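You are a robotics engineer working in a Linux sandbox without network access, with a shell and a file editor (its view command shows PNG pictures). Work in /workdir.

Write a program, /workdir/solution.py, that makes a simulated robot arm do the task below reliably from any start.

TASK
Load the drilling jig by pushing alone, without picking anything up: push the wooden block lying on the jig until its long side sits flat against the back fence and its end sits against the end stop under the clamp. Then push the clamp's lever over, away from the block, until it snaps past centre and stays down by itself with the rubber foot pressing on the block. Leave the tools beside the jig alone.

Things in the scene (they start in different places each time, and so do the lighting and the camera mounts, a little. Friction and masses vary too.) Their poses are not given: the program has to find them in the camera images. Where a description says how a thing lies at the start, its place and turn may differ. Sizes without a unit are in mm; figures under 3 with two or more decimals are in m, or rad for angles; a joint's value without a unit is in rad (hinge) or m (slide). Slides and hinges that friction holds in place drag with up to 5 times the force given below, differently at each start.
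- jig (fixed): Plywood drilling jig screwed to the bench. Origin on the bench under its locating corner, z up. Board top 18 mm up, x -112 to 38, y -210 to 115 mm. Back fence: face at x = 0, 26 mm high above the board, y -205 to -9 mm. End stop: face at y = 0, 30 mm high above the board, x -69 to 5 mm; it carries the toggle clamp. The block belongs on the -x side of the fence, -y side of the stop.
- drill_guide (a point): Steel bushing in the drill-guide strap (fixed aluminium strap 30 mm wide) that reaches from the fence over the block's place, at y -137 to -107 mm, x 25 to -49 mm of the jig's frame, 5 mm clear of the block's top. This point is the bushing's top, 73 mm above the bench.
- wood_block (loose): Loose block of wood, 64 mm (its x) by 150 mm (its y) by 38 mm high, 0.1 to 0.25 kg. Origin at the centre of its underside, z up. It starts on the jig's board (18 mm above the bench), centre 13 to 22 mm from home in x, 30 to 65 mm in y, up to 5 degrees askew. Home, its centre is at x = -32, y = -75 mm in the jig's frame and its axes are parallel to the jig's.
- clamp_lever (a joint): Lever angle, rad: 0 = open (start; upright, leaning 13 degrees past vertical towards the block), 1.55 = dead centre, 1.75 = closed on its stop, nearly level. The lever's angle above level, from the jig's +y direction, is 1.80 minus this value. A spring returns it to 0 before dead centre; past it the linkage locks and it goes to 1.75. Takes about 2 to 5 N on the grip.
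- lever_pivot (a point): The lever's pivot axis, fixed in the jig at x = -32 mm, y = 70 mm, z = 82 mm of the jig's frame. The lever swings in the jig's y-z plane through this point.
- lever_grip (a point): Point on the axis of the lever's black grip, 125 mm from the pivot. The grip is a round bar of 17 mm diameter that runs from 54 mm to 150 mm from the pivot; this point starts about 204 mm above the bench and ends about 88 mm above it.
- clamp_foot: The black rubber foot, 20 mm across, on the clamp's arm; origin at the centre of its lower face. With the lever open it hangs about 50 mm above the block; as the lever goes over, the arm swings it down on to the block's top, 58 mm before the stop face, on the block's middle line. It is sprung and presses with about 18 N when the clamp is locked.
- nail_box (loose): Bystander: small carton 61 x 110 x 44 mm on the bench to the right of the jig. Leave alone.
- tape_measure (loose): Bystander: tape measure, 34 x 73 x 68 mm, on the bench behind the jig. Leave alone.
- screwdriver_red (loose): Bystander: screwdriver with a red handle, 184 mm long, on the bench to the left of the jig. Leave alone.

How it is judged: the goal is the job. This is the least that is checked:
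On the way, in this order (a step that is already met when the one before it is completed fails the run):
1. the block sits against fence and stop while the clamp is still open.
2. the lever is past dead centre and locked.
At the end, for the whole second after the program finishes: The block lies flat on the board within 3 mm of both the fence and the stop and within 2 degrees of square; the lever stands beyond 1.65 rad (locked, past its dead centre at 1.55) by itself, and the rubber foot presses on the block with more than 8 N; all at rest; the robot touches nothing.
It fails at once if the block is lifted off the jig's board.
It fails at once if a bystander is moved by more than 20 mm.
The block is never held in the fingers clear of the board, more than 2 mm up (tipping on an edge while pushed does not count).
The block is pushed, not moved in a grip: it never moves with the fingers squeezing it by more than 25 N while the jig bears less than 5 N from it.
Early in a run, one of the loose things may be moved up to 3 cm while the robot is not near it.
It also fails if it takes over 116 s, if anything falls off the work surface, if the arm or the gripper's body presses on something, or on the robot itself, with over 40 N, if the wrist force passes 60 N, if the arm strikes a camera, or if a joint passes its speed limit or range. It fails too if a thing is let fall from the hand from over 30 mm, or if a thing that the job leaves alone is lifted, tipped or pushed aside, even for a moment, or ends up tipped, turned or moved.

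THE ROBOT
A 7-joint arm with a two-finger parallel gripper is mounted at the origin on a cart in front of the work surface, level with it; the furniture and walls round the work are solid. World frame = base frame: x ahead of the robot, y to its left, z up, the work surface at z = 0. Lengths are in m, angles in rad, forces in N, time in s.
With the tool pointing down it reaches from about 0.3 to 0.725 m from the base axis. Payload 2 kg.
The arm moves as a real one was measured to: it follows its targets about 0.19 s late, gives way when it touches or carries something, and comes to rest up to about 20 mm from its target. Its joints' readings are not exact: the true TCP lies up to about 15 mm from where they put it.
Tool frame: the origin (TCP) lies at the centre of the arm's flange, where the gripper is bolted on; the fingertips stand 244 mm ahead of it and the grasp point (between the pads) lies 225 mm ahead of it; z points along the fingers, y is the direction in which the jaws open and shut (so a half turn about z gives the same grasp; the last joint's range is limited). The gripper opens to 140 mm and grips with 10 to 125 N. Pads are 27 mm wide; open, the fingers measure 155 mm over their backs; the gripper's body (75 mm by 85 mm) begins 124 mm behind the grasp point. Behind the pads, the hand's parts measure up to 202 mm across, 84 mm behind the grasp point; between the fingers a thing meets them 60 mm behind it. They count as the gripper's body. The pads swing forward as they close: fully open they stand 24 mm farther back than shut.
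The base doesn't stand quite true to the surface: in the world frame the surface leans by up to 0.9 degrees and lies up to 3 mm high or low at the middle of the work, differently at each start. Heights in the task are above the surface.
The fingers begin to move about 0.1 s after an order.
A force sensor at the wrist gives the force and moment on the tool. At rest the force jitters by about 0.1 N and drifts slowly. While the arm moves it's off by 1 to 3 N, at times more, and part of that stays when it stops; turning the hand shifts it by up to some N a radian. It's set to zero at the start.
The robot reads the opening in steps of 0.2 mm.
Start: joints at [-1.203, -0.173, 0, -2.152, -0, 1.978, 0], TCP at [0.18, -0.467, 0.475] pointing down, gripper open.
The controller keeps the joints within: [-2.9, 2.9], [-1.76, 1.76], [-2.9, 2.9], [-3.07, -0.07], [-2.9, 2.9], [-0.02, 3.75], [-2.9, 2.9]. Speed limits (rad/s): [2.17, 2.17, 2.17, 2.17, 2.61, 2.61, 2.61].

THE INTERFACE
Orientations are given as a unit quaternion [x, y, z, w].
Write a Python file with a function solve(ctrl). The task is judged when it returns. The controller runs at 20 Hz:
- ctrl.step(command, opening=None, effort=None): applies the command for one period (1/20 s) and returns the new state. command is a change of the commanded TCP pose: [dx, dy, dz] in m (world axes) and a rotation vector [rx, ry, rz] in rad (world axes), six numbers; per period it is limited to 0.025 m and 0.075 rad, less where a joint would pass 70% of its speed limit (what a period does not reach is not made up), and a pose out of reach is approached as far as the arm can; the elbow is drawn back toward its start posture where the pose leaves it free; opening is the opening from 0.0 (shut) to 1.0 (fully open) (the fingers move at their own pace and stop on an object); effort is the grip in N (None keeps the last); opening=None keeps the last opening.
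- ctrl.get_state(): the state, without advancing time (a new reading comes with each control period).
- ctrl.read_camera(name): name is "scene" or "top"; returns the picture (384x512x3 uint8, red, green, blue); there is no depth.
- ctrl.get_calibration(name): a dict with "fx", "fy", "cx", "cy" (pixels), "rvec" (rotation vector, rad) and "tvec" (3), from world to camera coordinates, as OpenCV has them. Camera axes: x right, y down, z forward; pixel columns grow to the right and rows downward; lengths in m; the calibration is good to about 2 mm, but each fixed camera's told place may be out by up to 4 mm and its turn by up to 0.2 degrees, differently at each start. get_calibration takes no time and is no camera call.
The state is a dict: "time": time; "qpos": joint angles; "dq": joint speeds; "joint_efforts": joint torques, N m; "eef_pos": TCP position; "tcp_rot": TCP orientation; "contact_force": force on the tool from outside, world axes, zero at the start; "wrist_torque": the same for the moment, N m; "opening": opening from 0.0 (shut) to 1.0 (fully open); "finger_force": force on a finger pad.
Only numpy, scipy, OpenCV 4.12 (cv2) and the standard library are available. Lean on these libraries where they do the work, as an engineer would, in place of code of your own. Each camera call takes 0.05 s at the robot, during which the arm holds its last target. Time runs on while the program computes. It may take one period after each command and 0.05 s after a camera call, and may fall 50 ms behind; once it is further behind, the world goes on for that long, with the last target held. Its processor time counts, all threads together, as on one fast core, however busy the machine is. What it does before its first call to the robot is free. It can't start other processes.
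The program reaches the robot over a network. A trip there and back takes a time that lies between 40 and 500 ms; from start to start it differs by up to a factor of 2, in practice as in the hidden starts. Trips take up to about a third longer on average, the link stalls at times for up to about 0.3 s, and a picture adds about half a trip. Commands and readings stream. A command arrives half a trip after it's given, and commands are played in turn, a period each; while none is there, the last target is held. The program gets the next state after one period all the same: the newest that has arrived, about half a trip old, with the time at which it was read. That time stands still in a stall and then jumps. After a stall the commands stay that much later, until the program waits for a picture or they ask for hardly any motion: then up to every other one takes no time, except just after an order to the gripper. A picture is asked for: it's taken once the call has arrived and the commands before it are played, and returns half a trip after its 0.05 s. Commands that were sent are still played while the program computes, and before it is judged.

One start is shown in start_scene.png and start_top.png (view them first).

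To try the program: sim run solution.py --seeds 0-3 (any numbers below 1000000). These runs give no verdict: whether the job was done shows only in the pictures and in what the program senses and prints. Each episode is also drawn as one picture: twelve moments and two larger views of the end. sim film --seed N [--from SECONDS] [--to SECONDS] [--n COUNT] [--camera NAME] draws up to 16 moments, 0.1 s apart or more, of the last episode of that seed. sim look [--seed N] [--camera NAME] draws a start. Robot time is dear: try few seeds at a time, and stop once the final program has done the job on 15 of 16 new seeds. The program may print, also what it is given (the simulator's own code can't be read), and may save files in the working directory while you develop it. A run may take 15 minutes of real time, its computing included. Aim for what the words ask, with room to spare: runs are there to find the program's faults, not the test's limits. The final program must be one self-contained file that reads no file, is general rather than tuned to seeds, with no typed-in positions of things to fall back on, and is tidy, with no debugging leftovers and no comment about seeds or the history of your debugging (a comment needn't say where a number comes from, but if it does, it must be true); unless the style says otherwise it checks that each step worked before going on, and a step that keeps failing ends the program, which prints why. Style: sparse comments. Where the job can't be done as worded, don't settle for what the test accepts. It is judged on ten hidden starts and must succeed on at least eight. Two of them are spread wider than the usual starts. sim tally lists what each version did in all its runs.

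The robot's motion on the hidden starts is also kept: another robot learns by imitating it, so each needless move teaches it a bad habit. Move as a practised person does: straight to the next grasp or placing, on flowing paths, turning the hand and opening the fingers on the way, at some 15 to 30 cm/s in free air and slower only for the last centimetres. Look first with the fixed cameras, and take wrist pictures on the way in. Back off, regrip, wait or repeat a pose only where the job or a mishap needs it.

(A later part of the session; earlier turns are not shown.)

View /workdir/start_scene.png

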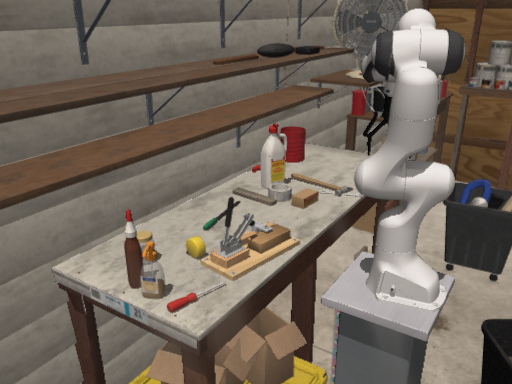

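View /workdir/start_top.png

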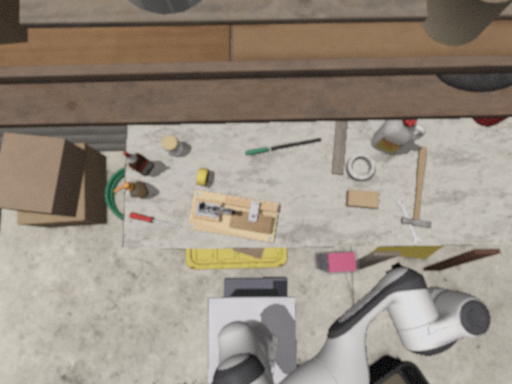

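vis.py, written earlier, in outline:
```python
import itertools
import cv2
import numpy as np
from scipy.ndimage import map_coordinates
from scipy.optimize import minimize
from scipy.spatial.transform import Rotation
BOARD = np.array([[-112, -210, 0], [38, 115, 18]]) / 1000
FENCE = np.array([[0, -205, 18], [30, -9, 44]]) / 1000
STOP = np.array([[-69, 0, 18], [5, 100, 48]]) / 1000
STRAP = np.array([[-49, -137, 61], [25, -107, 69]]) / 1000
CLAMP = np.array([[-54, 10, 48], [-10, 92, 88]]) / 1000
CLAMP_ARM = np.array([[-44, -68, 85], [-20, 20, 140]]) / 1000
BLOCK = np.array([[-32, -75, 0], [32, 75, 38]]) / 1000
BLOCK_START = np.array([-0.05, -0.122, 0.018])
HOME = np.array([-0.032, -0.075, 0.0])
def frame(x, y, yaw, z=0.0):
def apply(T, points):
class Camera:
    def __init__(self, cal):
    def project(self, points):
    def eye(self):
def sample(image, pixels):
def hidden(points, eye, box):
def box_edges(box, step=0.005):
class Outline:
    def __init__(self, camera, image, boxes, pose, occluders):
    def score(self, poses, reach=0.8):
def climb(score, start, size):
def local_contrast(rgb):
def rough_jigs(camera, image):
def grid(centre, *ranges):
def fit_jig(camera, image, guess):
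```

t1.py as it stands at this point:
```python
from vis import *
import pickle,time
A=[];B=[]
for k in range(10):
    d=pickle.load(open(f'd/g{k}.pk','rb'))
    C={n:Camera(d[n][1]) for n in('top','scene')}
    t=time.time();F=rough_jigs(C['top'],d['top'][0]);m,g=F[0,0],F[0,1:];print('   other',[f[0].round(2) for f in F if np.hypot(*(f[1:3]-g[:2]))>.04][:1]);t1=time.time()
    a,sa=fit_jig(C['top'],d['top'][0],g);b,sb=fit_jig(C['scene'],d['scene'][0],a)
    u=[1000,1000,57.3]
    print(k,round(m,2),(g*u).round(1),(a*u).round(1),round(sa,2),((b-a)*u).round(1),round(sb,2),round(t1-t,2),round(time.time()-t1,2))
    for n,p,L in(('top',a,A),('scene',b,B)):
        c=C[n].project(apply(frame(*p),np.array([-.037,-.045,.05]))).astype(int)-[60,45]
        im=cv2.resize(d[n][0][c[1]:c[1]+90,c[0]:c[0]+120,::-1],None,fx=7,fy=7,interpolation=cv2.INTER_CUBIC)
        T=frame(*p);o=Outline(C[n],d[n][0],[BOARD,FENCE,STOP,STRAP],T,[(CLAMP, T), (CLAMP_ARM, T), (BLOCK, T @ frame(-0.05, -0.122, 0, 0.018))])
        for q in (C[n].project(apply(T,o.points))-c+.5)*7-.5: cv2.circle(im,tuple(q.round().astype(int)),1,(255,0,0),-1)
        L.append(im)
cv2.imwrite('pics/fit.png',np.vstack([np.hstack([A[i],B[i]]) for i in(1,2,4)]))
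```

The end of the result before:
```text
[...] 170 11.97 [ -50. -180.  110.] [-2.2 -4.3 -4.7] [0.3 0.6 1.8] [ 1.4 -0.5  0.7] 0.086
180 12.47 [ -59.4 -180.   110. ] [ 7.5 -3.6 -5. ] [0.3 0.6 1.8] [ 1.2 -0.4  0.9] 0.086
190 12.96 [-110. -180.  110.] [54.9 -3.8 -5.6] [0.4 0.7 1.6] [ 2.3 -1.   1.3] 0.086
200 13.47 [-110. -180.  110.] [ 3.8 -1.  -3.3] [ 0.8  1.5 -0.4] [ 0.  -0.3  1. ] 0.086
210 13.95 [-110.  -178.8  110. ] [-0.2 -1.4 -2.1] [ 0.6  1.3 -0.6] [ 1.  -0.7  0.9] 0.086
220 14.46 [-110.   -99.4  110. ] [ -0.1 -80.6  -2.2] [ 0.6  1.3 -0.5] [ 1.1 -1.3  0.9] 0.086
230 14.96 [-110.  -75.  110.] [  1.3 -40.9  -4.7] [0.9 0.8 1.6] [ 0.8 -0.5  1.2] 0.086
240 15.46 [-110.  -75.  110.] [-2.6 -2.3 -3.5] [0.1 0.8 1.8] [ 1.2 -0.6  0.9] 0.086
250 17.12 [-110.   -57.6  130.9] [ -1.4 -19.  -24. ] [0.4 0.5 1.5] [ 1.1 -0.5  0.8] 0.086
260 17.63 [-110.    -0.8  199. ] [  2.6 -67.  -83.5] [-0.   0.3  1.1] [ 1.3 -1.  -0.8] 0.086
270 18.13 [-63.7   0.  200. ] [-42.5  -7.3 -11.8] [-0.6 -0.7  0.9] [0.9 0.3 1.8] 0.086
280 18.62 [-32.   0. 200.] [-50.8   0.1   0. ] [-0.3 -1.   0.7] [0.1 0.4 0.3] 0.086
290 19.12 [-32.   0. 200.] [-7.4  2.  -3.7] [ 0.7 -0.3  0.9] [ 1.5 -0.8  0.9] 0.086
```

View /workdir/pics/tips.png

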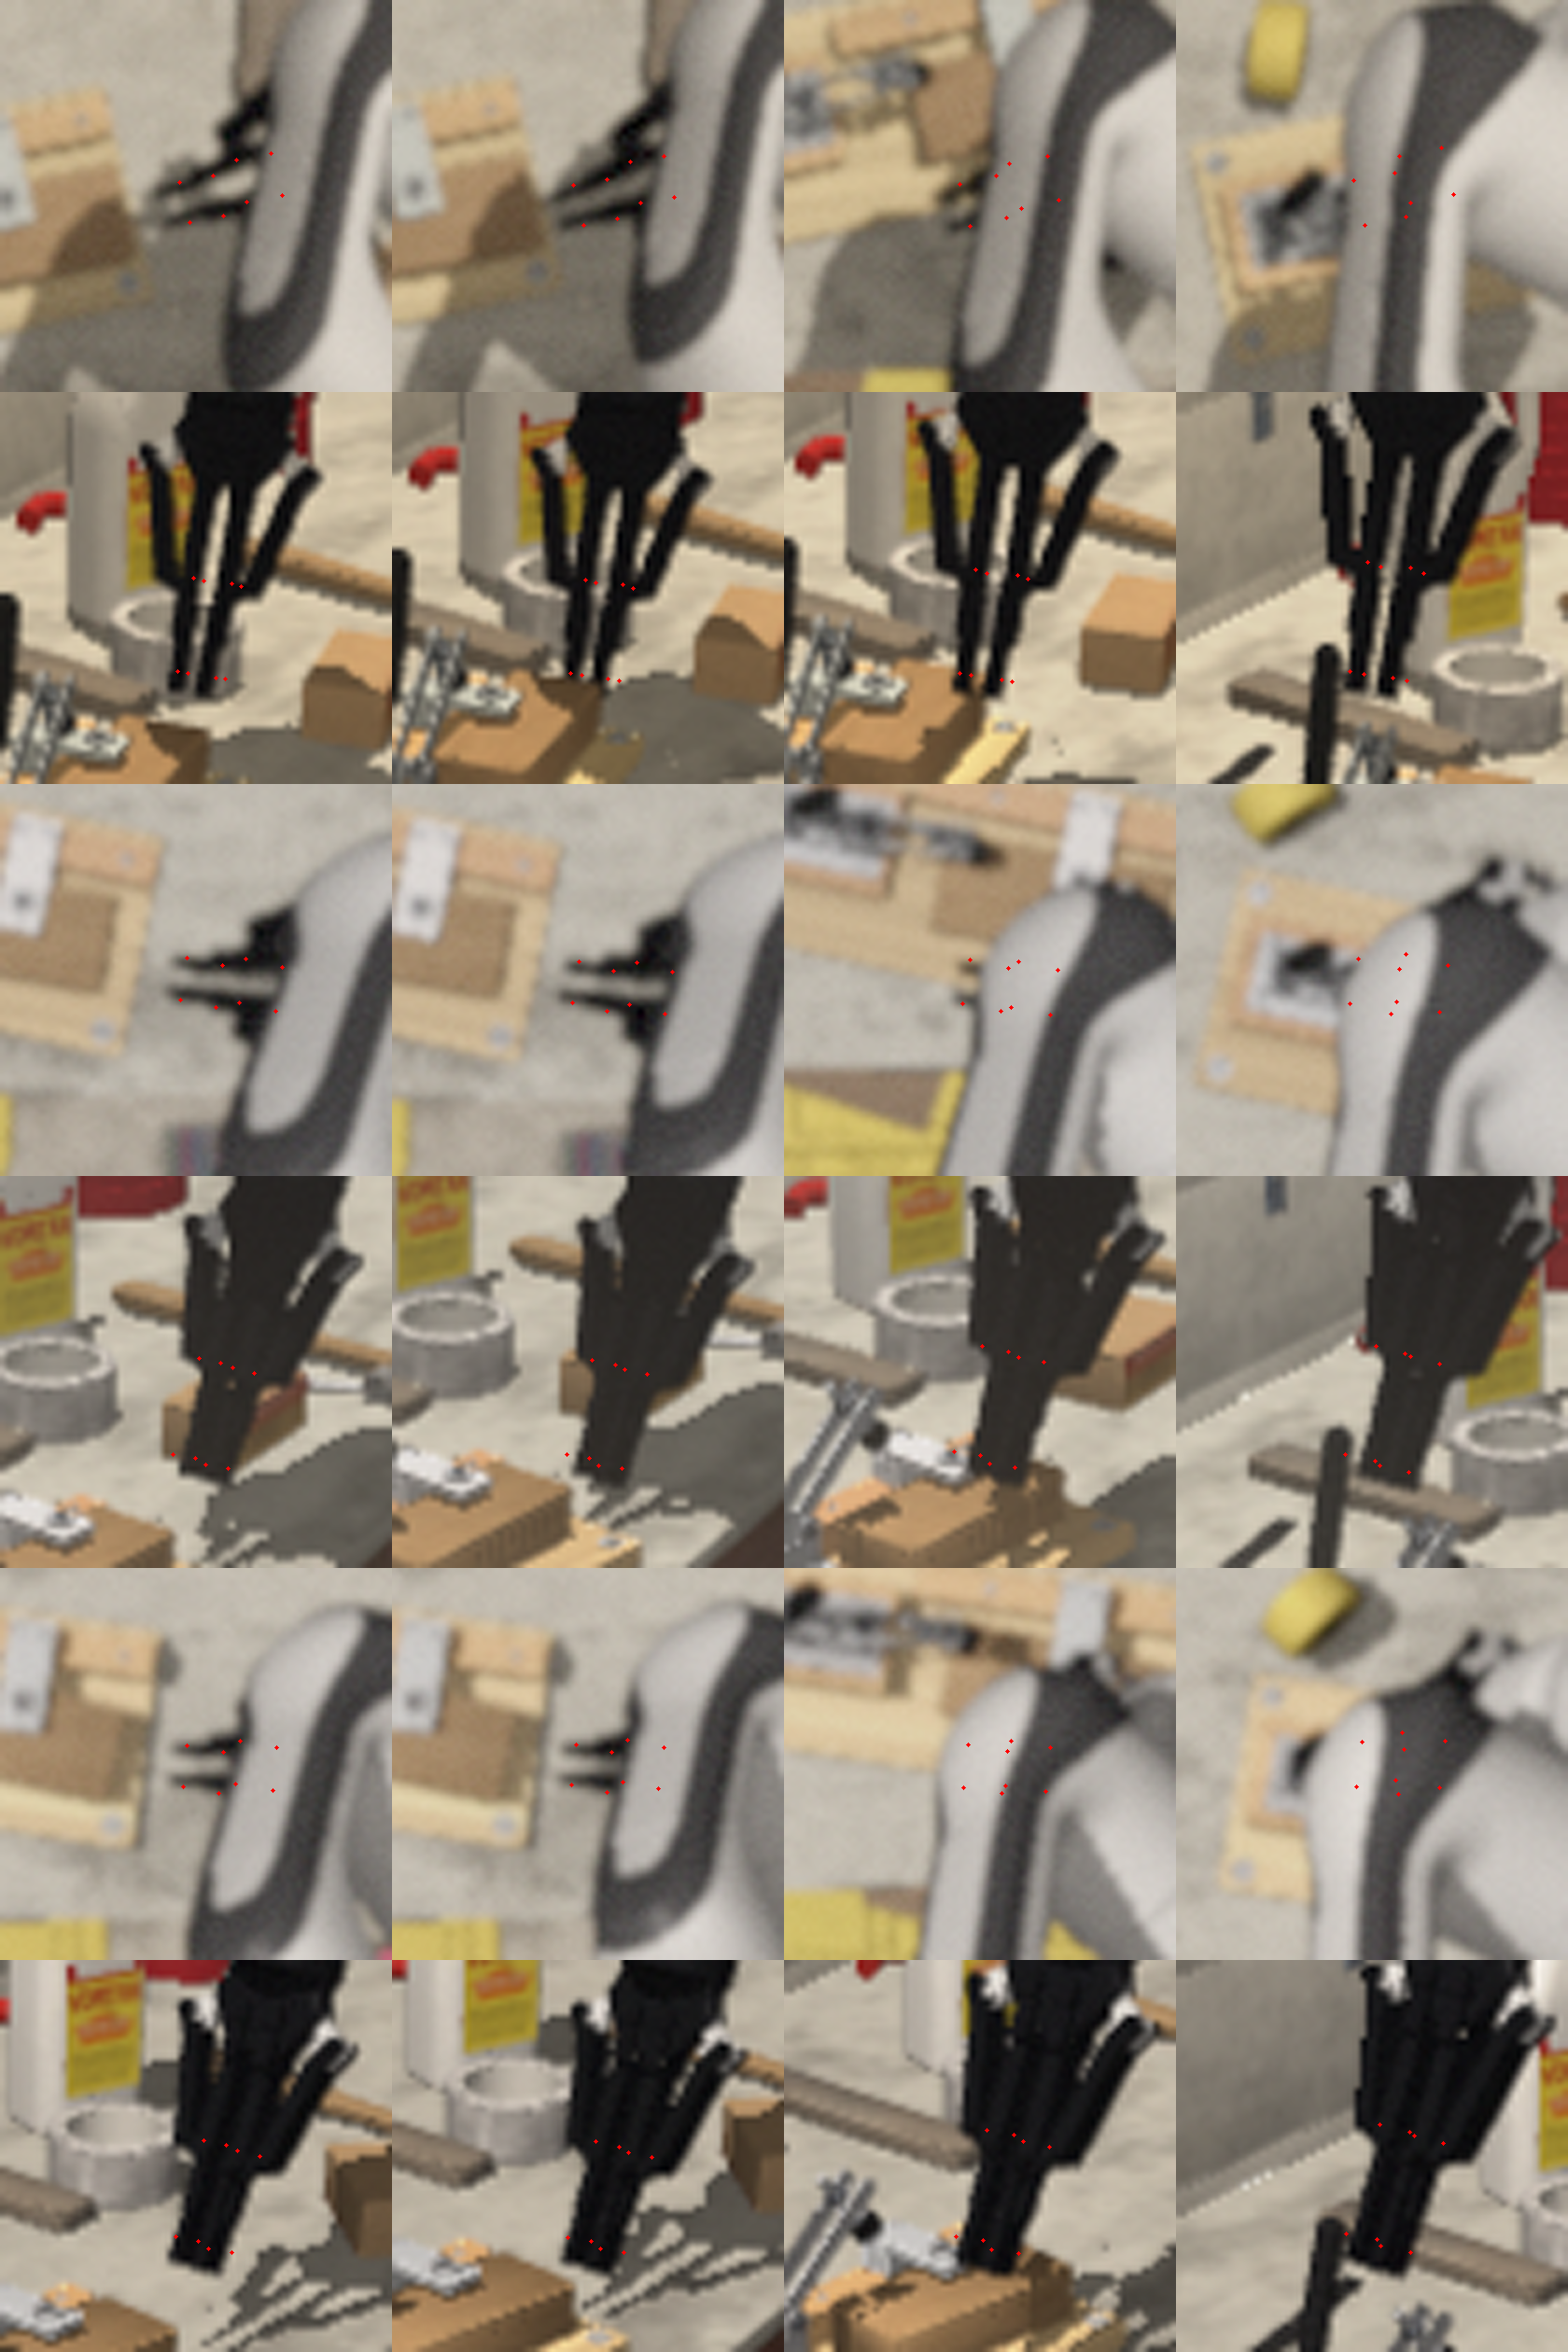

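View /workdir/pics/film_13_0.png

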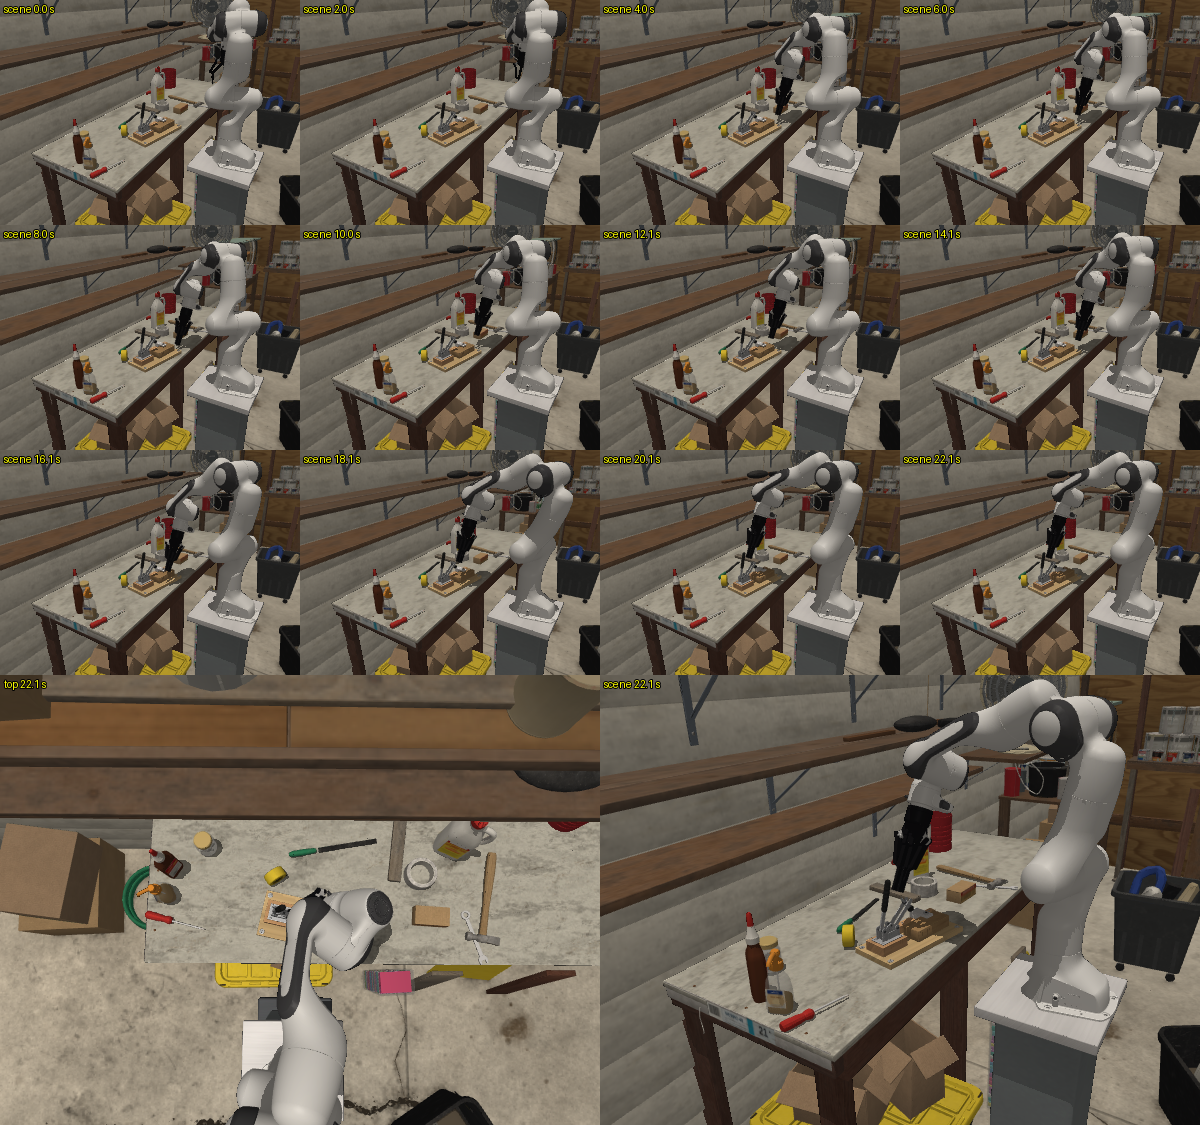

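```bash
cd /workdir; cat >> vis.py <<'E'

TIP = np.array([0, 0, 0.244])
GAP = 0.012
PAD = np.array([[-0.0135, GAP / 2, -0.065], [0.0135, GAP / 2 + 0.0075, 0]])

def block_frames(poses):
    return np.array([frame(*p, BOARD[1, 2]) for p in np.reshape(poses, (-1, 3))])

def fit_block(views, guess, span):
    fixed = [(box, np.eye(4)) for box in (FENCE, STOP, STRAP, CLAMP, CLAMP_ARM)]
    def scorer(pose):
        outlines = [Outline(camera, image, [BLOCK], block_frames(pose)[0], fixed) for camera, image in views]
        def score(poses, reach=0.8):
            frames = block_frames(poses)
            return np.mean([o.score(frames, reach) for o in outlines], 0)
        return score
    steps = (0.004, 0.004, 0.05)
    tries = grid(guess, *[np.arange(-round(s / d), round(s / d) + 1) * d for s, d in zip(span, steps)])
    pose = tries[scorer(guess)(tries, 1.2).argmax()]
    score = scorer(pose)
    return climb(lambda p: score(p)[0], pose, np.array([0.002, 0.002, 0.02]))

def finger_match(camera, image, empty, tip, turn, offsets):
    """How well the dark fingers fit the picture for each offset of the fingertip."""
    zoom, half, window = 4, 22, 8
    centre = camera.project(tip)
    now, before = (cv2.getRectSubPix(im, (2 * half + 1,) * 2, tuple(centre)).max(2).astype(np.float32) for im in (image, empty))
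    black = now.min()
    dark = np.clip((before - now) / np.maximum(before - black, 25), 0, 1) ** 3
    dark = cv2.resize(dark, None, fx=zoom, fy=zoom)
    size = (2 * window + 1) * zoom
    shape = np.zeros((size, size), np.float32)
    corners = np.array(list(itertools.product(*PAD.T)))
    for side in (1, -1):
        px = (camera.project(tip + turn.apply(corners * [1, side, 1])) - centre) * zoom + (size - 1) / 2
        cv2.fillConvexPoly(shape, cv2.convexHull(np.round(px).astype(np.int32)), 1)
    match = cv2.matchTemplate(dark, cv2.GaussianBlur(shape, (0, 0), 0.6 * zoom), cv2.TM_CCOEFF_NORMED)
    return sample(match, (camera.project(tip + offsets) - centre) * zoom + (half - window) * zoom)
E
cat > t3.py <<'E'
from vis import *
import pickle,time,copy
np.set_printoptions(precision=1,suppress=True,linewidth=200)
u=np.array([1000,1000,57.3])
def cams(ims,cal):
    C={n:Camera(cal[n]) for n in ims}
    a,_=fit_jig(C['top'],ims['top'],rough_jigs(C['top'],ims['top'])[0,1:]);b,_=fit_jig(C['scene'],ims['scene'],a)
    C['top'].T=C['top'].T@frame(*a);C['scene'].T=C['scene'].T@frame(*b);return C,a
def blk(C,ims):
    t=time.time();p,s=fit_block([(C[n],ims[n]) for n in C],np.array([-.06,-.125,0]),(.028,.052,.15));t=time.time()-t
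    print(p*u,round(s,2),round(t,2),*[(n,(q-p)*u,round(float(s),2)) for n in C for q,s in [fit_block([(C[n],ims[n])],p,(.008,.008,.05))]])
for k in range(10):
    d=pickle.load(open(f'd/g{k}.pk','rb'));ims={n:d[n][0] for n in('top','scene')}
    C,a=cams(ims,{n:d[n][1] for n in ims});blk(C,ims)
for k in range(3):
    d=pickle.load(open(f'd/e{k}.pk','rb'));ims=dict(top=d['im'],scene=d['im2'])
    C,a=cams(ims,d['cal']);print();blk(C,ims);B=np.linalg.inv(frame(*a))
    for p,s in d['pics']:
        blk(C,p)
        R=Rotation.from_quat(s['tcp_rot']);tip=apply(B,s['eef_pos']+R.apply(TIP));R=Rotation.from_matrix(B[:3,:3])*R
        r=np.arange(-16,17)*.0015;O=grid(0,r,r,r).reshape(33,-1,3)
        M={n:finger_match(C[n],p[n],ims[n],tip,R,O) for n in C}
        S=sum(M.values())-.02*(O**2).sum(-1)/.01**2;i=np.unravel_index(S.argmax(),S.shape)
        print('      tip',O[i]*1e3,[(round(float(m[i]),2),round(float(m.max()),2)) for m in M.values()])
E
python t3.py
```

```text
[ -47.8 -107.8    2.5] 0.63 0.11 ('top', array([-0.1, -3.6, -1.2]), 0.6) ('scene', array([-0.3,  3. ,  0.9]), 0.75)
[ -50.2 -122.4   -0.7] 0.75 0.07 ('top', array([ 0.7, -0.5, -0.2]), 0.69) ('scene', array([-3.2,  0.5,  0.1]), 0.84)
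[ -50.4 -111.7   -3.9] 0.68 0.08 ('top', array([-0.2, -3.3, -0.5]), 0.64) ('scene', array([-0.4,  1.4,  0. ]), 0.76)
[ -54.4 -123.9   -3. ] 0.7 0.07 ('top', array([-0.3, -1.2,  0.3]), 0.59) ('scene', array([-0. ,  0.7,  0.1]), 0.82)
[ -47.9 -128.5   -2.8] 0.71 0.08 ('top', array([ 0.2, -0.3, -0.5]), 0.61) ('scene', array([-0.7,  0.2,  1.6]), 0.82)
[ -51.3 -114.4   -1.3] 0.56 0.08 ('top', array([-2.4, -2.3, -0.5]), 0.51) ('scene', array([ 6.2, -0.2,  0.2]), 0.78)
[ -57.4 -121.5   -4.9] 0.69 0.08 ('top', array([-2. , -3.3,  0.4]), 0.61) ('scene', array([2.6, 0.1, 1.1]), 0.88)
[ -50.6 -107.7    3. ] 0.72 0.07 ('top', array([ 0.2, -1.2, -0.3]), 0.64) ('scene', array([-2.6,  0.8,  2.7]), 0.8)
[ -49.4 -124.6   -1.2] 0.64 0.08 ('top', array([-1.4, -0.1,  0.5]), 0.53) ('scene', array([2.2, 0.1, 0.6]), 0.83)
[ -54.2 -106.1    6.4] 0.64 0.08 ('top', array([-2.3, -0.9, -1.7]), 0.64) ('scene', array([ 7.7,  1.9, -1.9]), 0.84)

[ -50.2 -122.4   -0.7] 0.75 0.07 ('top', array([ 0.7, -0.5, -0.2]), 0.69) ('scene', array([-3.2,  0.5,  0.1]), 0.84)
[ -49.8 -122.9   -0.2] 0.69 0.07 ('top', array([ 0.7,  0.1, -0. ]), 0.64) ('scene', array([-3.2,  3.1,  0.2]), 0.78)
      tip [ 0.   9.  -7.5] [(0.78, 0.85), (0.83, 0.88)]
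[ -50.2 -122.1   -0.7] 0.67 0.07 ('top', array([ 0.7, -0.3,  0.1]), 0.63) ('scene', array([-3.2,  0.3,  0.2]), 0.76)
      tip [ 0.   6.  -4.5] [(0.78, 0.84), (0.82, 0.85)]
[ -51.2 -121.    -2.4] 0.57 0.07 ('top', array([-7.8, -0.1,  5.3]), 0.42) ('scene', array([ 0.5, -0.9,  3.5]), 0.79)
      tip [-3. 15. -3.] [(0.59, 0.66), (0.85, 0.9)]
[ -51.4 -124.5   -2.1] 0.44 0.07 ('top', array([ 9. , -3.5, -0.1]), 0.22) ('scene', array([-0.1,  0.9, -0.3]), 0.68)
      tip [  4.5  -9.  -13.5] [(0.35, 0.53), (0.85, 0.87)]

[ -47.8 -107.8    2.5] 0.63 0.08 ('top', array([-0.1, -3.6, -1.2]), 0.6) ('scene', array([-0.3,  3. ,  0.9]), 0.75)
[ -47.9 -108.     2.3] 0.62 0.08 ('top', array([ 0. , -3.2, -0.7]), 0.6) ('scene', array([-0.5,  3.4,  1.2]), 0.75)
      tip [ 0.  10.5 -3. ] [(0.77, 0.79), (0.87, 0.92)]
[ -47.9 -111.1    1.5] 0.63 0.08 ('top', array([ 0. , -0.1, -0.2]), 0.6) ('scene', array([-0.4,  6.9,  1.7]), 0.74)
      tip [ 0.  10.5 -4.5] [(0.75, 0.76), (0.96, 0.97)]
[ -55.3 -108.3   -7.4] 0.47 0.08 ('top', array([-0. , -0.1,  0.2]), 0.41) ('scene', array([-2.9, -0.1, -3.4]), 0.54)
      tip [-3.   9.  -4.5] [(0.4, 0.45), (0.96, 0.96)]
[-43.8 -99.9  -2.4] 0.33 0.08 ('top', array([ 9.2,  3.6, -0.4]), 0.2) ('scene', array([ 0.1, -5. ,  1.8]), 0.53)
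      tip [ 22.5 -19.5 -19.5] [(0.29, 0.42), (0.93, 0.95)]

[ -50.4 -111.7   -3.9] 0.68 0.07 ('top', array([-0.2, -3.3, -0.5]), 0.64) ('scene', array([-0.4,  1.4,  0. ]), 0.76)
[ -50.5 -111.4   -3.8] 0.68 0.08 ('top', array([-0.1, -3.1, -0.4]), 0.64) ('scene', array([-0.3,  1.1, -0. ]), 0.76)
      tip [ 1.5 10.5 -1.5] [(0.7, 0.74), (0.88, 0.93)]
[ -50.4 -113.5   -4. ] 0.68 0.08 ('top', array([-0.1, -0.9, -0.7]), 0.64) ('scene', array([ 0.1,  4. , -1.6]), 0.75)
      tip [ 1.5  7.5 -3. ] [(0.76, 0.78), (0.89, 0.94)]
[ -49.2 -111.4   -2.5] 0.52 0.08 ('top', array([-0.4, -6.6, -1.6]), 0.36) ('scene', array([-0.3,  1.2,  0.4]), 0.7)
      tip [ 12.  -9. -12.] [(0.24, 0.45), (0.91, 0.94)]
[-48.5 -93.8  -5.7] 0.43 0.08 ('top', array([14.9,  0.9,  8.4]), 0.21) ('scene', array([ -1.2, -14.9,   0.5]), 0.76)
      tip [ 19.5 -10.5 -15. ] [(0.5, 0.69), (0.93, 0.95)]
```

```bash
cd /workdir; cat > t4.py <<'E'
from vis import *
import pickle
exec(open('t3.py').read().split('def blk')[0])
rows=[]
for k in (0,5,9):
    d=pickle.load(open(f'd/g{k}.pk','rb'));ims={n:d[n][0] for n in('top','scene')}
    C,a=cams(ims,{n:d[n][1] for n in ims});r=[]
    p,s=fit_block([(C[n],ims[n]) for n in C],np.array([-.06,-.125,0]),(.028,.052,.15))
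    for n in C:
        q,_=fit_block([(C[n],ims[n])],p,(.008,.008,.05));T=block_frames(q)[0];I=np.eye(4)
        c=C[n].project(np.array([-.037,-.045,.04])).astype(int)-[54,36]
        im=cv2.resize(ims[n][c[1]:c[1]+72,c[0]:c[0]+108,::-1],None,fx=9,fy=9,interpolation=cv2.INTER_NEAREST)
        o=Outline(C[n],ims[n],[BOARD,FENCE,STOP,STRAP],I,[(CLAMP, I), (CLAMP_ARM, I), (BLOCK, T)])
        b=Outline(C[n],ims[n],[BLOCK],T,[(x,I) for x in(FENCE,STOP,STRAP,CLAMP,CLAMP_ARM)])
        lv=np.array([[-.032,.07+r*np.cos(1.8),.082+r*np.sin(1.8)] for r in(0,.054,.1,.15)]+[[-.032,-.06,.15],[-.032,-.06,.1]])
        for P,col in((o.points,(255,0,0)),(apply(T,b.points),(0,255,0)),(lv,(0,0,255))):
          for q in (C[n].project(P)-c+.5)*9-.5: cv2.circle(im,tuple(q.round().astype(int)),2,col,-1)
        r.append(im)
    rows.append(np.hstack(r))
cv2.imwrite('pics/fit.png',np.vstack(rows))
E
python t4.py
```

View /workdir/pics/fit.png

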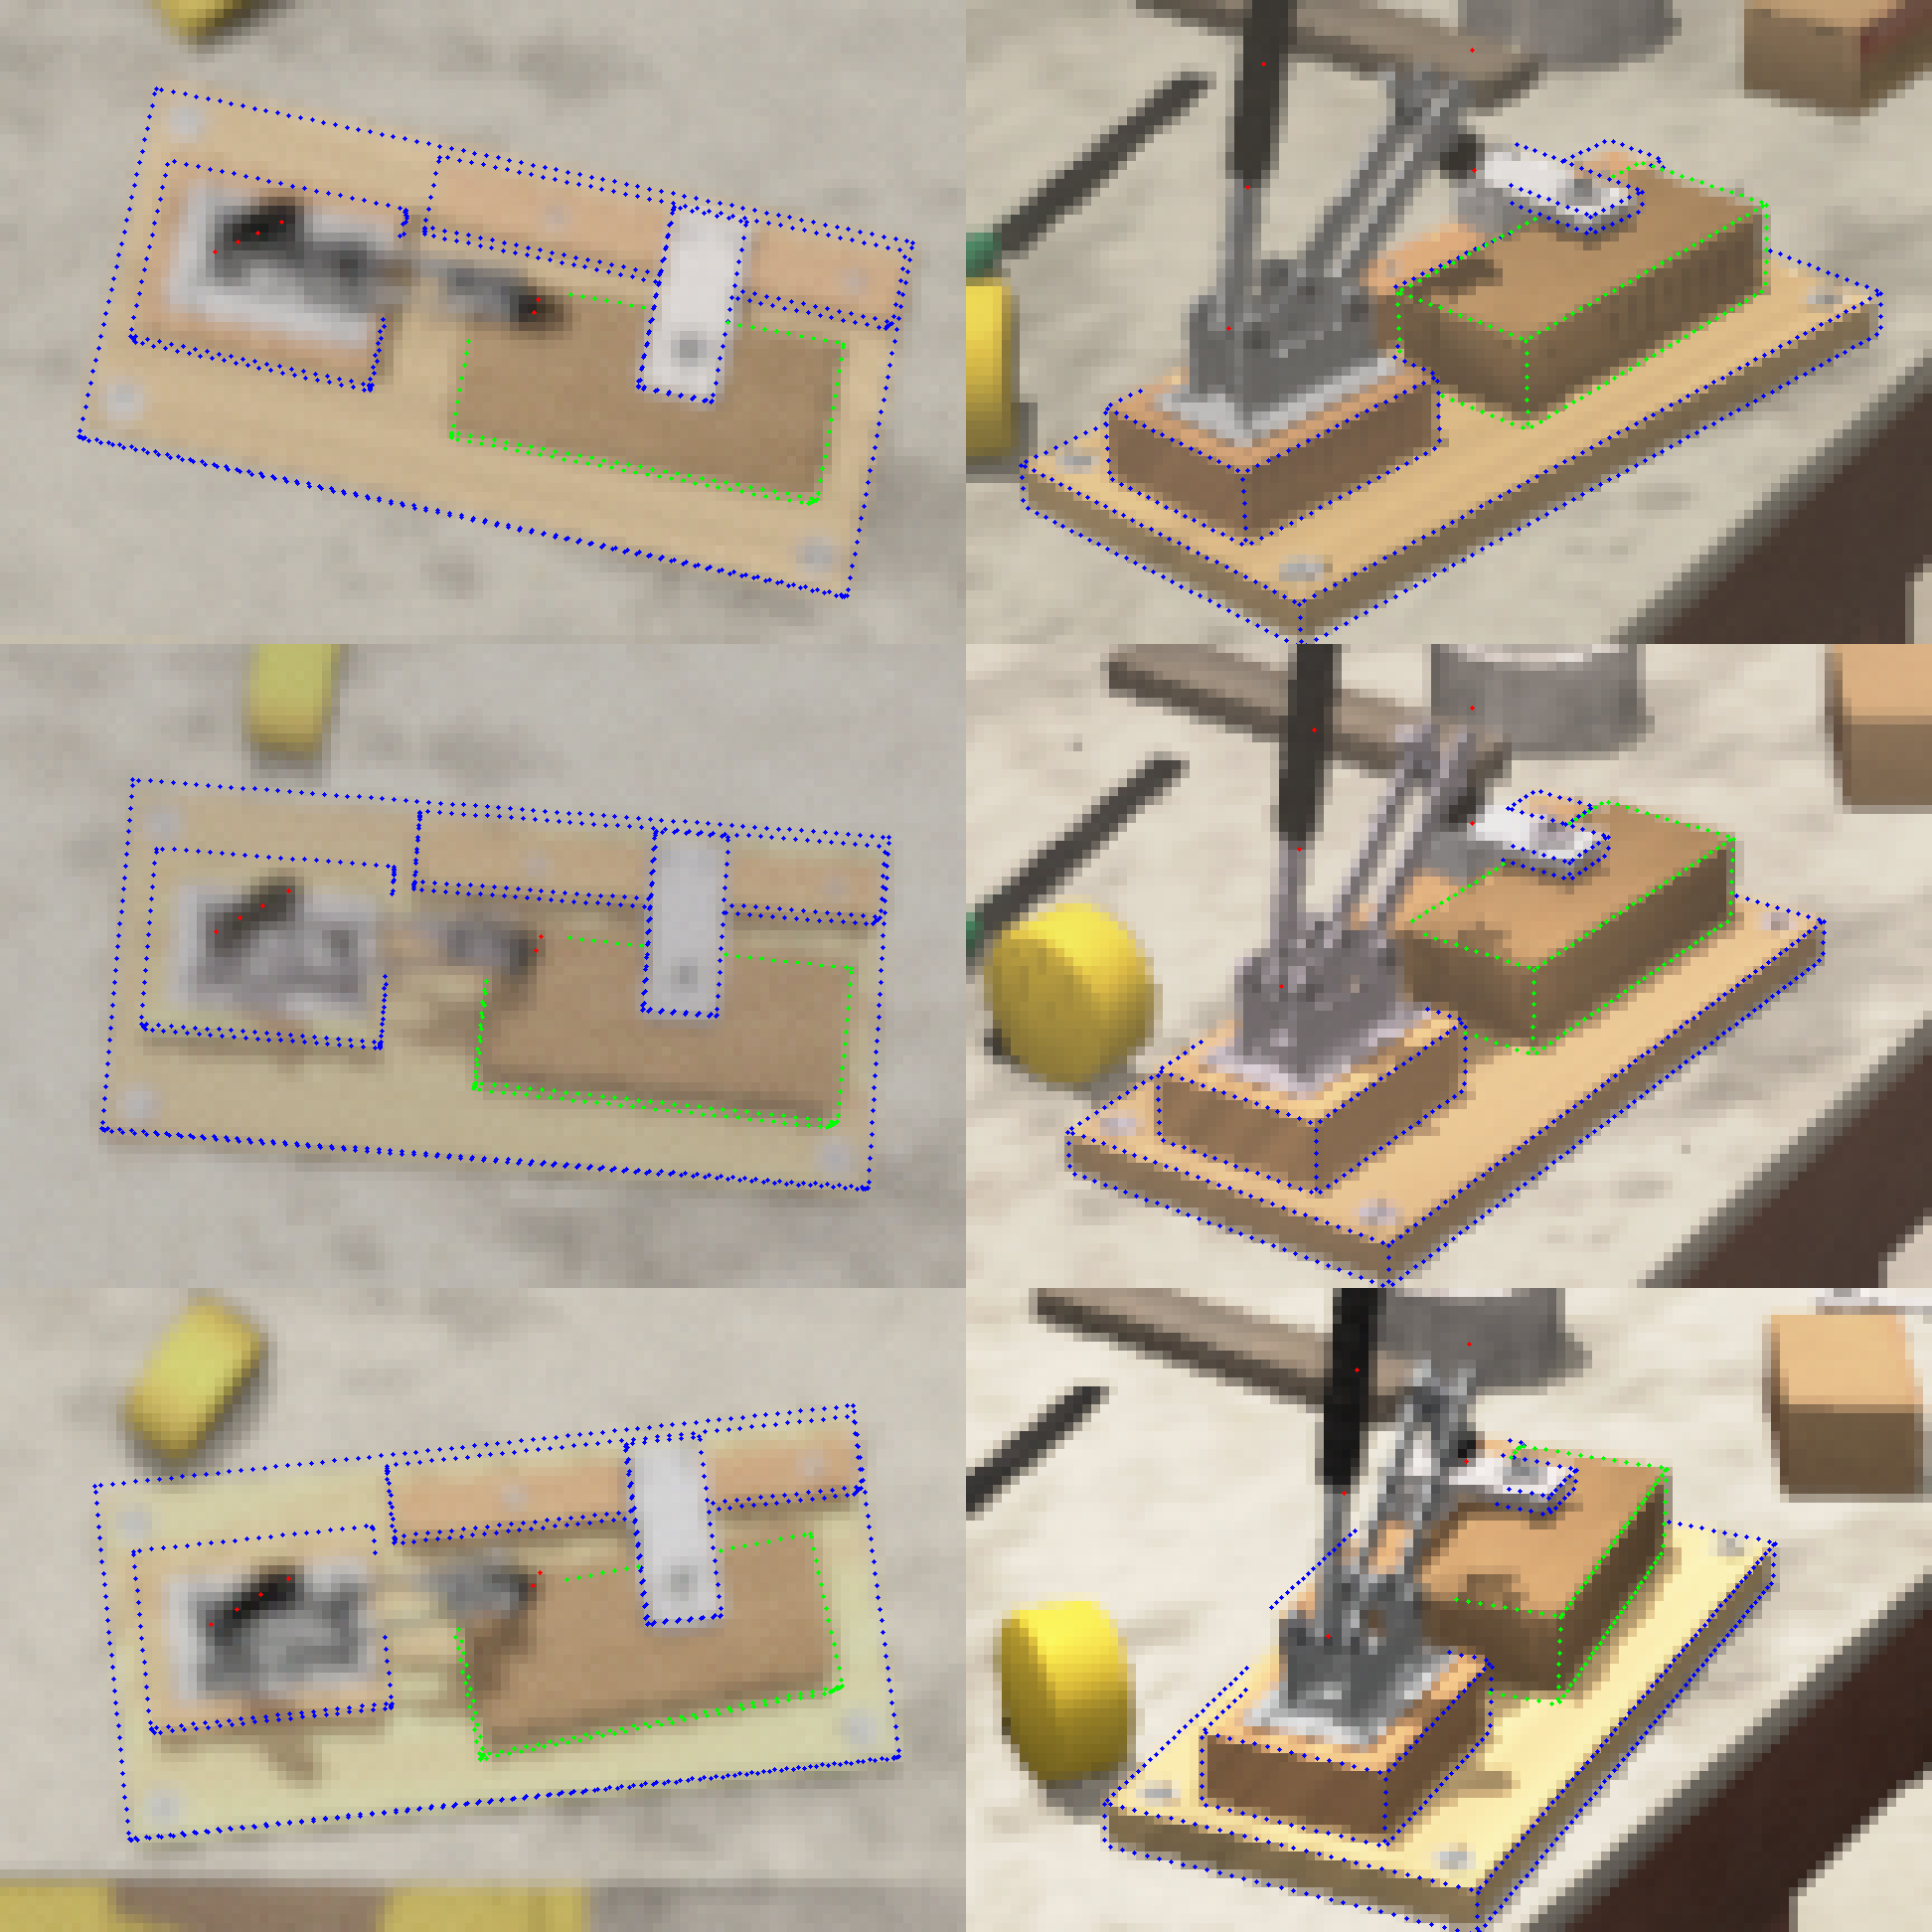

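```bash
cd /workdir; cat > t5.py <<'E'
import vis,pickle,sys
from vis import *
np.set_printoptions(precision=1,suppress=True,linewidth=200)
u=np.array([1000,1000,57.3])
P={}
init=Outline.__init__
def i2(self,camera,image,*a):
    init(self,camera,image,*a)
    top=camera.focal[0]<400
    l=np.log(image.astype(np.float32)+15);m=l.mean(2,keepdims=True)
    self.image=(l-m)*P['c']+m*(P['wt'] if top else P['ws'])
    if not top and P['blur']: self.image=cv2.GaussianBlur(self.image,(0,0),P['blur'])
def sc(self,poses,reach=None):
    reach=P['r'] if reach in(None,.8) else reach
    poses = np.reshape(poses, (-1, 4, 4))
    world = self.points @ poses[:, :3, :3].transpose(0, 2, 1) + poses[:, None, :3, 3]
    px = self.camera.project(world)
    step = sample(self.image, px + reach * self.normal) - sample(self.image, px - reach * self.normal)
    return np.log1p(np.linalg.norm(step, axis=2)/P['s']) @ self.weight
Outline.__init__=i2;Outline.score=sc
D=[pickle.load(open(f'd/g{k}.pk','rb')) for k in range(10)]
G=[rough_jigs(Camera(d['top'][1]),d['top'][0])[0,1:] for d in D]
def six(p):
    T=np.eye(4);T[:3,:3]=Rotation.from_rotvec(p[3:]).as_matrix();T[:3,3]=p[:3];return T
def run(v=False):
  E=[];Y=[]
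  for d,g in zip(D,G):
    ims={n:d[n][0] for n in('top','scene')};C={n:Camera(d[n][1]) for n in ims}
    a,_=fit_jig(C['top'],ims['top'],g);b,_=fit_jig(C['scene'],ims['scene'],a)
    C['top'].T=C['top'].T@frame(*a);C['scene'].T=C['scene'].T@frame(*b);y=b[2]-a[2]
    if P['six']:
        I=np.eye(4);o=Outline(C['scene'],ims['scene'],[BOARD,FENCE,STOP,STRAP],I,[(CLAMP,I),(CLAMP_ARM,I),(BLOCK,frame(-.05,-.122,0,.018))])
        sz=np.array([.003,.003,.003,.01,.01,.01]);p=np.zeros(6)
        for _ in range(2): p,_=climb(lambda p:o.score(six(p))[0]-P['six']*((p[2:5]/[.005,.01,.01])**2).sum(),p,sz)
        C['scene'].T=C['scene'].T@six(p);y+=p[5]
    p,s=fit_block([(C[n],ims[n]) for n in C],np.array([-.06,-.125,0]),(.028,.052,.15))
    q=[fit_block([(C[n],ims[n])],p,(.008,.008,.05))[0] for n in C]
    E.append(np.r_[(q[1]-q[0])*u,y*57.3])
    if v: print(q[0]*u,q[1]*u,E[-1])
  E=np.array(E);print(P,E.mean(0),E.std(0),np.abs(E).max(0))
base=dict(c=3,wt=.4,ws=1,blur=0,r=.7,s=.15,six=0)
if __name__=='__main__':
 for ch in [{},dict(wt=1),dict(wt=.1),dict(ws=.4),dict(blur=.6),dict(s=.5),dict(s=.05),dict(r=.5),dict(six=.002),dict(six=.002,blur=.6),dict(six=.002,blur=.6,ws=.4,wt=.2),dict(six=.0005,blur=.6,s=.3)]:
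    P.clear();P.update(base);P.update(ch);run()
E
python t5.py
```

```text
{'c': 3, 'wt': 0.4, 'ws': 1, 'blur': 0, 'r': 0.7, 's': 0.15, 'six': 0} [0.8 3.7 0.5 0. ] [1.7 2.4 0.7 0.4] [4.  7.2 1.5 0.8]
{'c': 3, 'wt': 1, 'ws': 1, 'blur': 0, 'r': 0.7, 's': 0.15, 'six': 0} [ 1.8  3.   0.6 -0.1] [2.4 2.  0.7 0.7] [7.7 6.3 1.5 1.3]
{'c': 3, 'wt': 0.1, 'ws': 1, 'blur': 0, 'r': 0.7, 's': 0.15, 'six': 0} [0.2 3.9 0.7 0.1] [1.4 2.3 0.9 0.4] [3.1 7.3 2.  0.7]
{'c': 3, 'wt': 0.4, 'ws': 0.4, 'blur': 0, 'r': 0.7, 's': 0.15, 'six': 0} [0.4 5.3 0.3 0.1] [1.4 3.2 0.9 0.4] [ 3.2 11.9  1.7  0.7]
{'c': 3, 'wt': 0.4, 'ws': 1, 'blur': 0.6, 'r': 0.7, 's': 0.15, 'six': 0} [0.7 3.  1.1 0. ] [1.3 2.2 0.7 0.4] [3.1 5.5 2.2 0.9]
{'c': 3, 'wt': 0.4, 'ws': 1, 'blur': 0, 'r': 0.7, 's': 0.5, 'six': 0} [1.  3.6 0.5 0.1] [1.6 2.4 1.  0.4] [4.1 6.2 2.2 0.7]
{'c': 3, 'wt': 0.4, 'ws': 1, 'blur': 0, 'r': 0.7, 's': 0.05, 'six': 0} [0.9 3.3 0.6 0.1] [1.7 1.9 0.8 0.4] [3.9 5.2 1.5 0.7]
{'c': 3, 'wt': 0.4, 'ws': 1, 'blur': 0, 'r': 0.5, 's': 0.15, 'six': 0} [0.6 3.9 0.6 0.1] [1.6 2.8 1.1 0.4] [4.  9.2 2.4 0.7]
{'c': 3, 'wt': 0.4, 'ws': 1, 'blur': 0, 'r': 0.7, 's': 0.15, 'six': 0.002} [1.  1.7 0.7 0.4] [1.5 1.6 0.7 0.1] [4.2 5.  1.7 0.6]
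{'c': 3, 'wt': 0.4, 'ws': 1, 'blur': 0.6, 'r': 0.7, 's': 0.15, 'six': 0.002} [0.8 1.4 1.1 0.4] [1.2 1.6 0.6 0.1] [3.6 4.6 1.9 0.6]
{'c': 3, 'wt': 0.2, 'ws': 0.4, 'blur': 0.6, 'r': 0.7, 's': 0.15, 'six': 0.002} [0.3 2.3 0.5 0.5] [1.1 2.  0.9 0.1] [2.8 6.7 2.2 0.7]
{'c': 3, 'wt': 0.4, 'ws': 1, 'blur': 0.6, 'r': 0.7, 's': 0.3, 'six': 0.0005} [1.1 1.4 0.9 0.5] [1.3 1.6 0.6 0.1] [3.8 5.1 1.7 0.6]
```

```bash
cd /workdir; cat > t6.py <<'E'
from t5 import *
P.update(base);P.update(blur=.6,six=.002,wt=.25)
def total():
  S=[]
  for d,g in zip(D,G):
    ims={n:d[n][0] for n in('top','scene')};C={n:Camera(d[n][1]) for n in ims}
    a,sa=fit_jig(C['top'],ims['top'],g);b,sb=fit_jig(C['scene'],ims['scene'],a);S.append((sa,sb))
  return np.mean(S,0)*1000
for name,box,idx,vals in(('stop',STOP,(1,1),(.096,.098,.1,.102,.104,.106)),('fence',FENCE,(1,0),(.026,.028,.03,.032,.034)),('strap',STRAP,(1,2),(.065,.067,.069,.071,.073))):
    r=[]
    for v in vals: box[idx]=v;r.append(total());print(name,v,r[-1])
    box[idx]=vals[np.argmax(np.sum(r,1))]
run(True);P['six']=0;run()
E
python t6.py
```

```text
stop 0.096 [ 760.3 1466.3]
stop 0.098 [ 756.3 1474.7]
stop 0.1 [ 756.5 1476.5]
stop 0.102 [ 756.7 1468.4]
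stop 0.104 [ 755.1 1449.8]
stop 0.106 [ 758.9 1425.1]
fence 0.026 [ 745.5 1483.5]
fence 0.028 [ 751.5 1481.5]
fence 0.03 [ 756.5 1476.5]
fence 0.032 [ 759.1 1472.5]
fence 0.034 [ 757.  1466.7]
strap 0.065 [ 758.1 1481.9]
strap 0.067 [ 757.6 1484.2]
strap 0.069 [ 756.5 1476.5]
strap 0.071 [ 756.3 1462.2]
strap 0.073 [ 754.4 1451.7]
[ -46.4 -109.7    2.7] [ -47.3 -106.4    4.1] [-0.8  3.3  1.4  0.5]
[ -52.3 -125.5   -1.2] [ -52.7 -122.1    0.2] [-0.5  3.4  1.4  0.5]
[ -48.4 -114.7   -4.2] [ -49.1 -113.8   -2.2] [-0.7  0.9  1.9  0.5]
[ -54.9 -129.8   -2.1] [ -53.9 -123.6   -2.4] [ 0.9  6.2 -0.3  0.4]
[ -48.2 -127.1   -3.2] [ -49.  -126.5   -1.4] [-0.8  0.6  1.8  0.2]
[ -47.3 -117.7   -1.5] [ -46.1 -114.6   -1.2] [1.1 3.2 0.3 0.4]
[ -52.7 -127.2   -5. ] [ -53.8 -123.6   -4.2] [-1.2  3.6  0.7  0.2]
[ -52.5 -110.7    3.6] [ -51.1 -109.     3.9] [1.4 1.7 0.3 0.3]
[ -46.8 -125.8   -2.1] [ -46.6 -123.7   -0.5] [0.2 2.1 1.6 0.4]
[ -50.8 -108.1    5.1] [ -47.9 -105.3    5.1] [ 2.9  2.8 -0.   0.4]
{'c': 3, 'wt': 0.25, 'ws': 1, 'blur': 0.6, 'r': 0.7, 's': 0.15, 'six': 0.002} [0.3 2.8 0.9 0.4] [1.2 1.5 0.8 0.1] [2.9 6.2 1.9 0.5]
{'c': 3, 'wt': 0.25, 'ws': 1, 'blur': 0.6, 'r': 0.7, 's': 0.15, 'six': 0} [0.1 3.6 1.  0.1] [1.4 2.2 0.8 0.4] [2.6 6.8 2.  0.8]
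```

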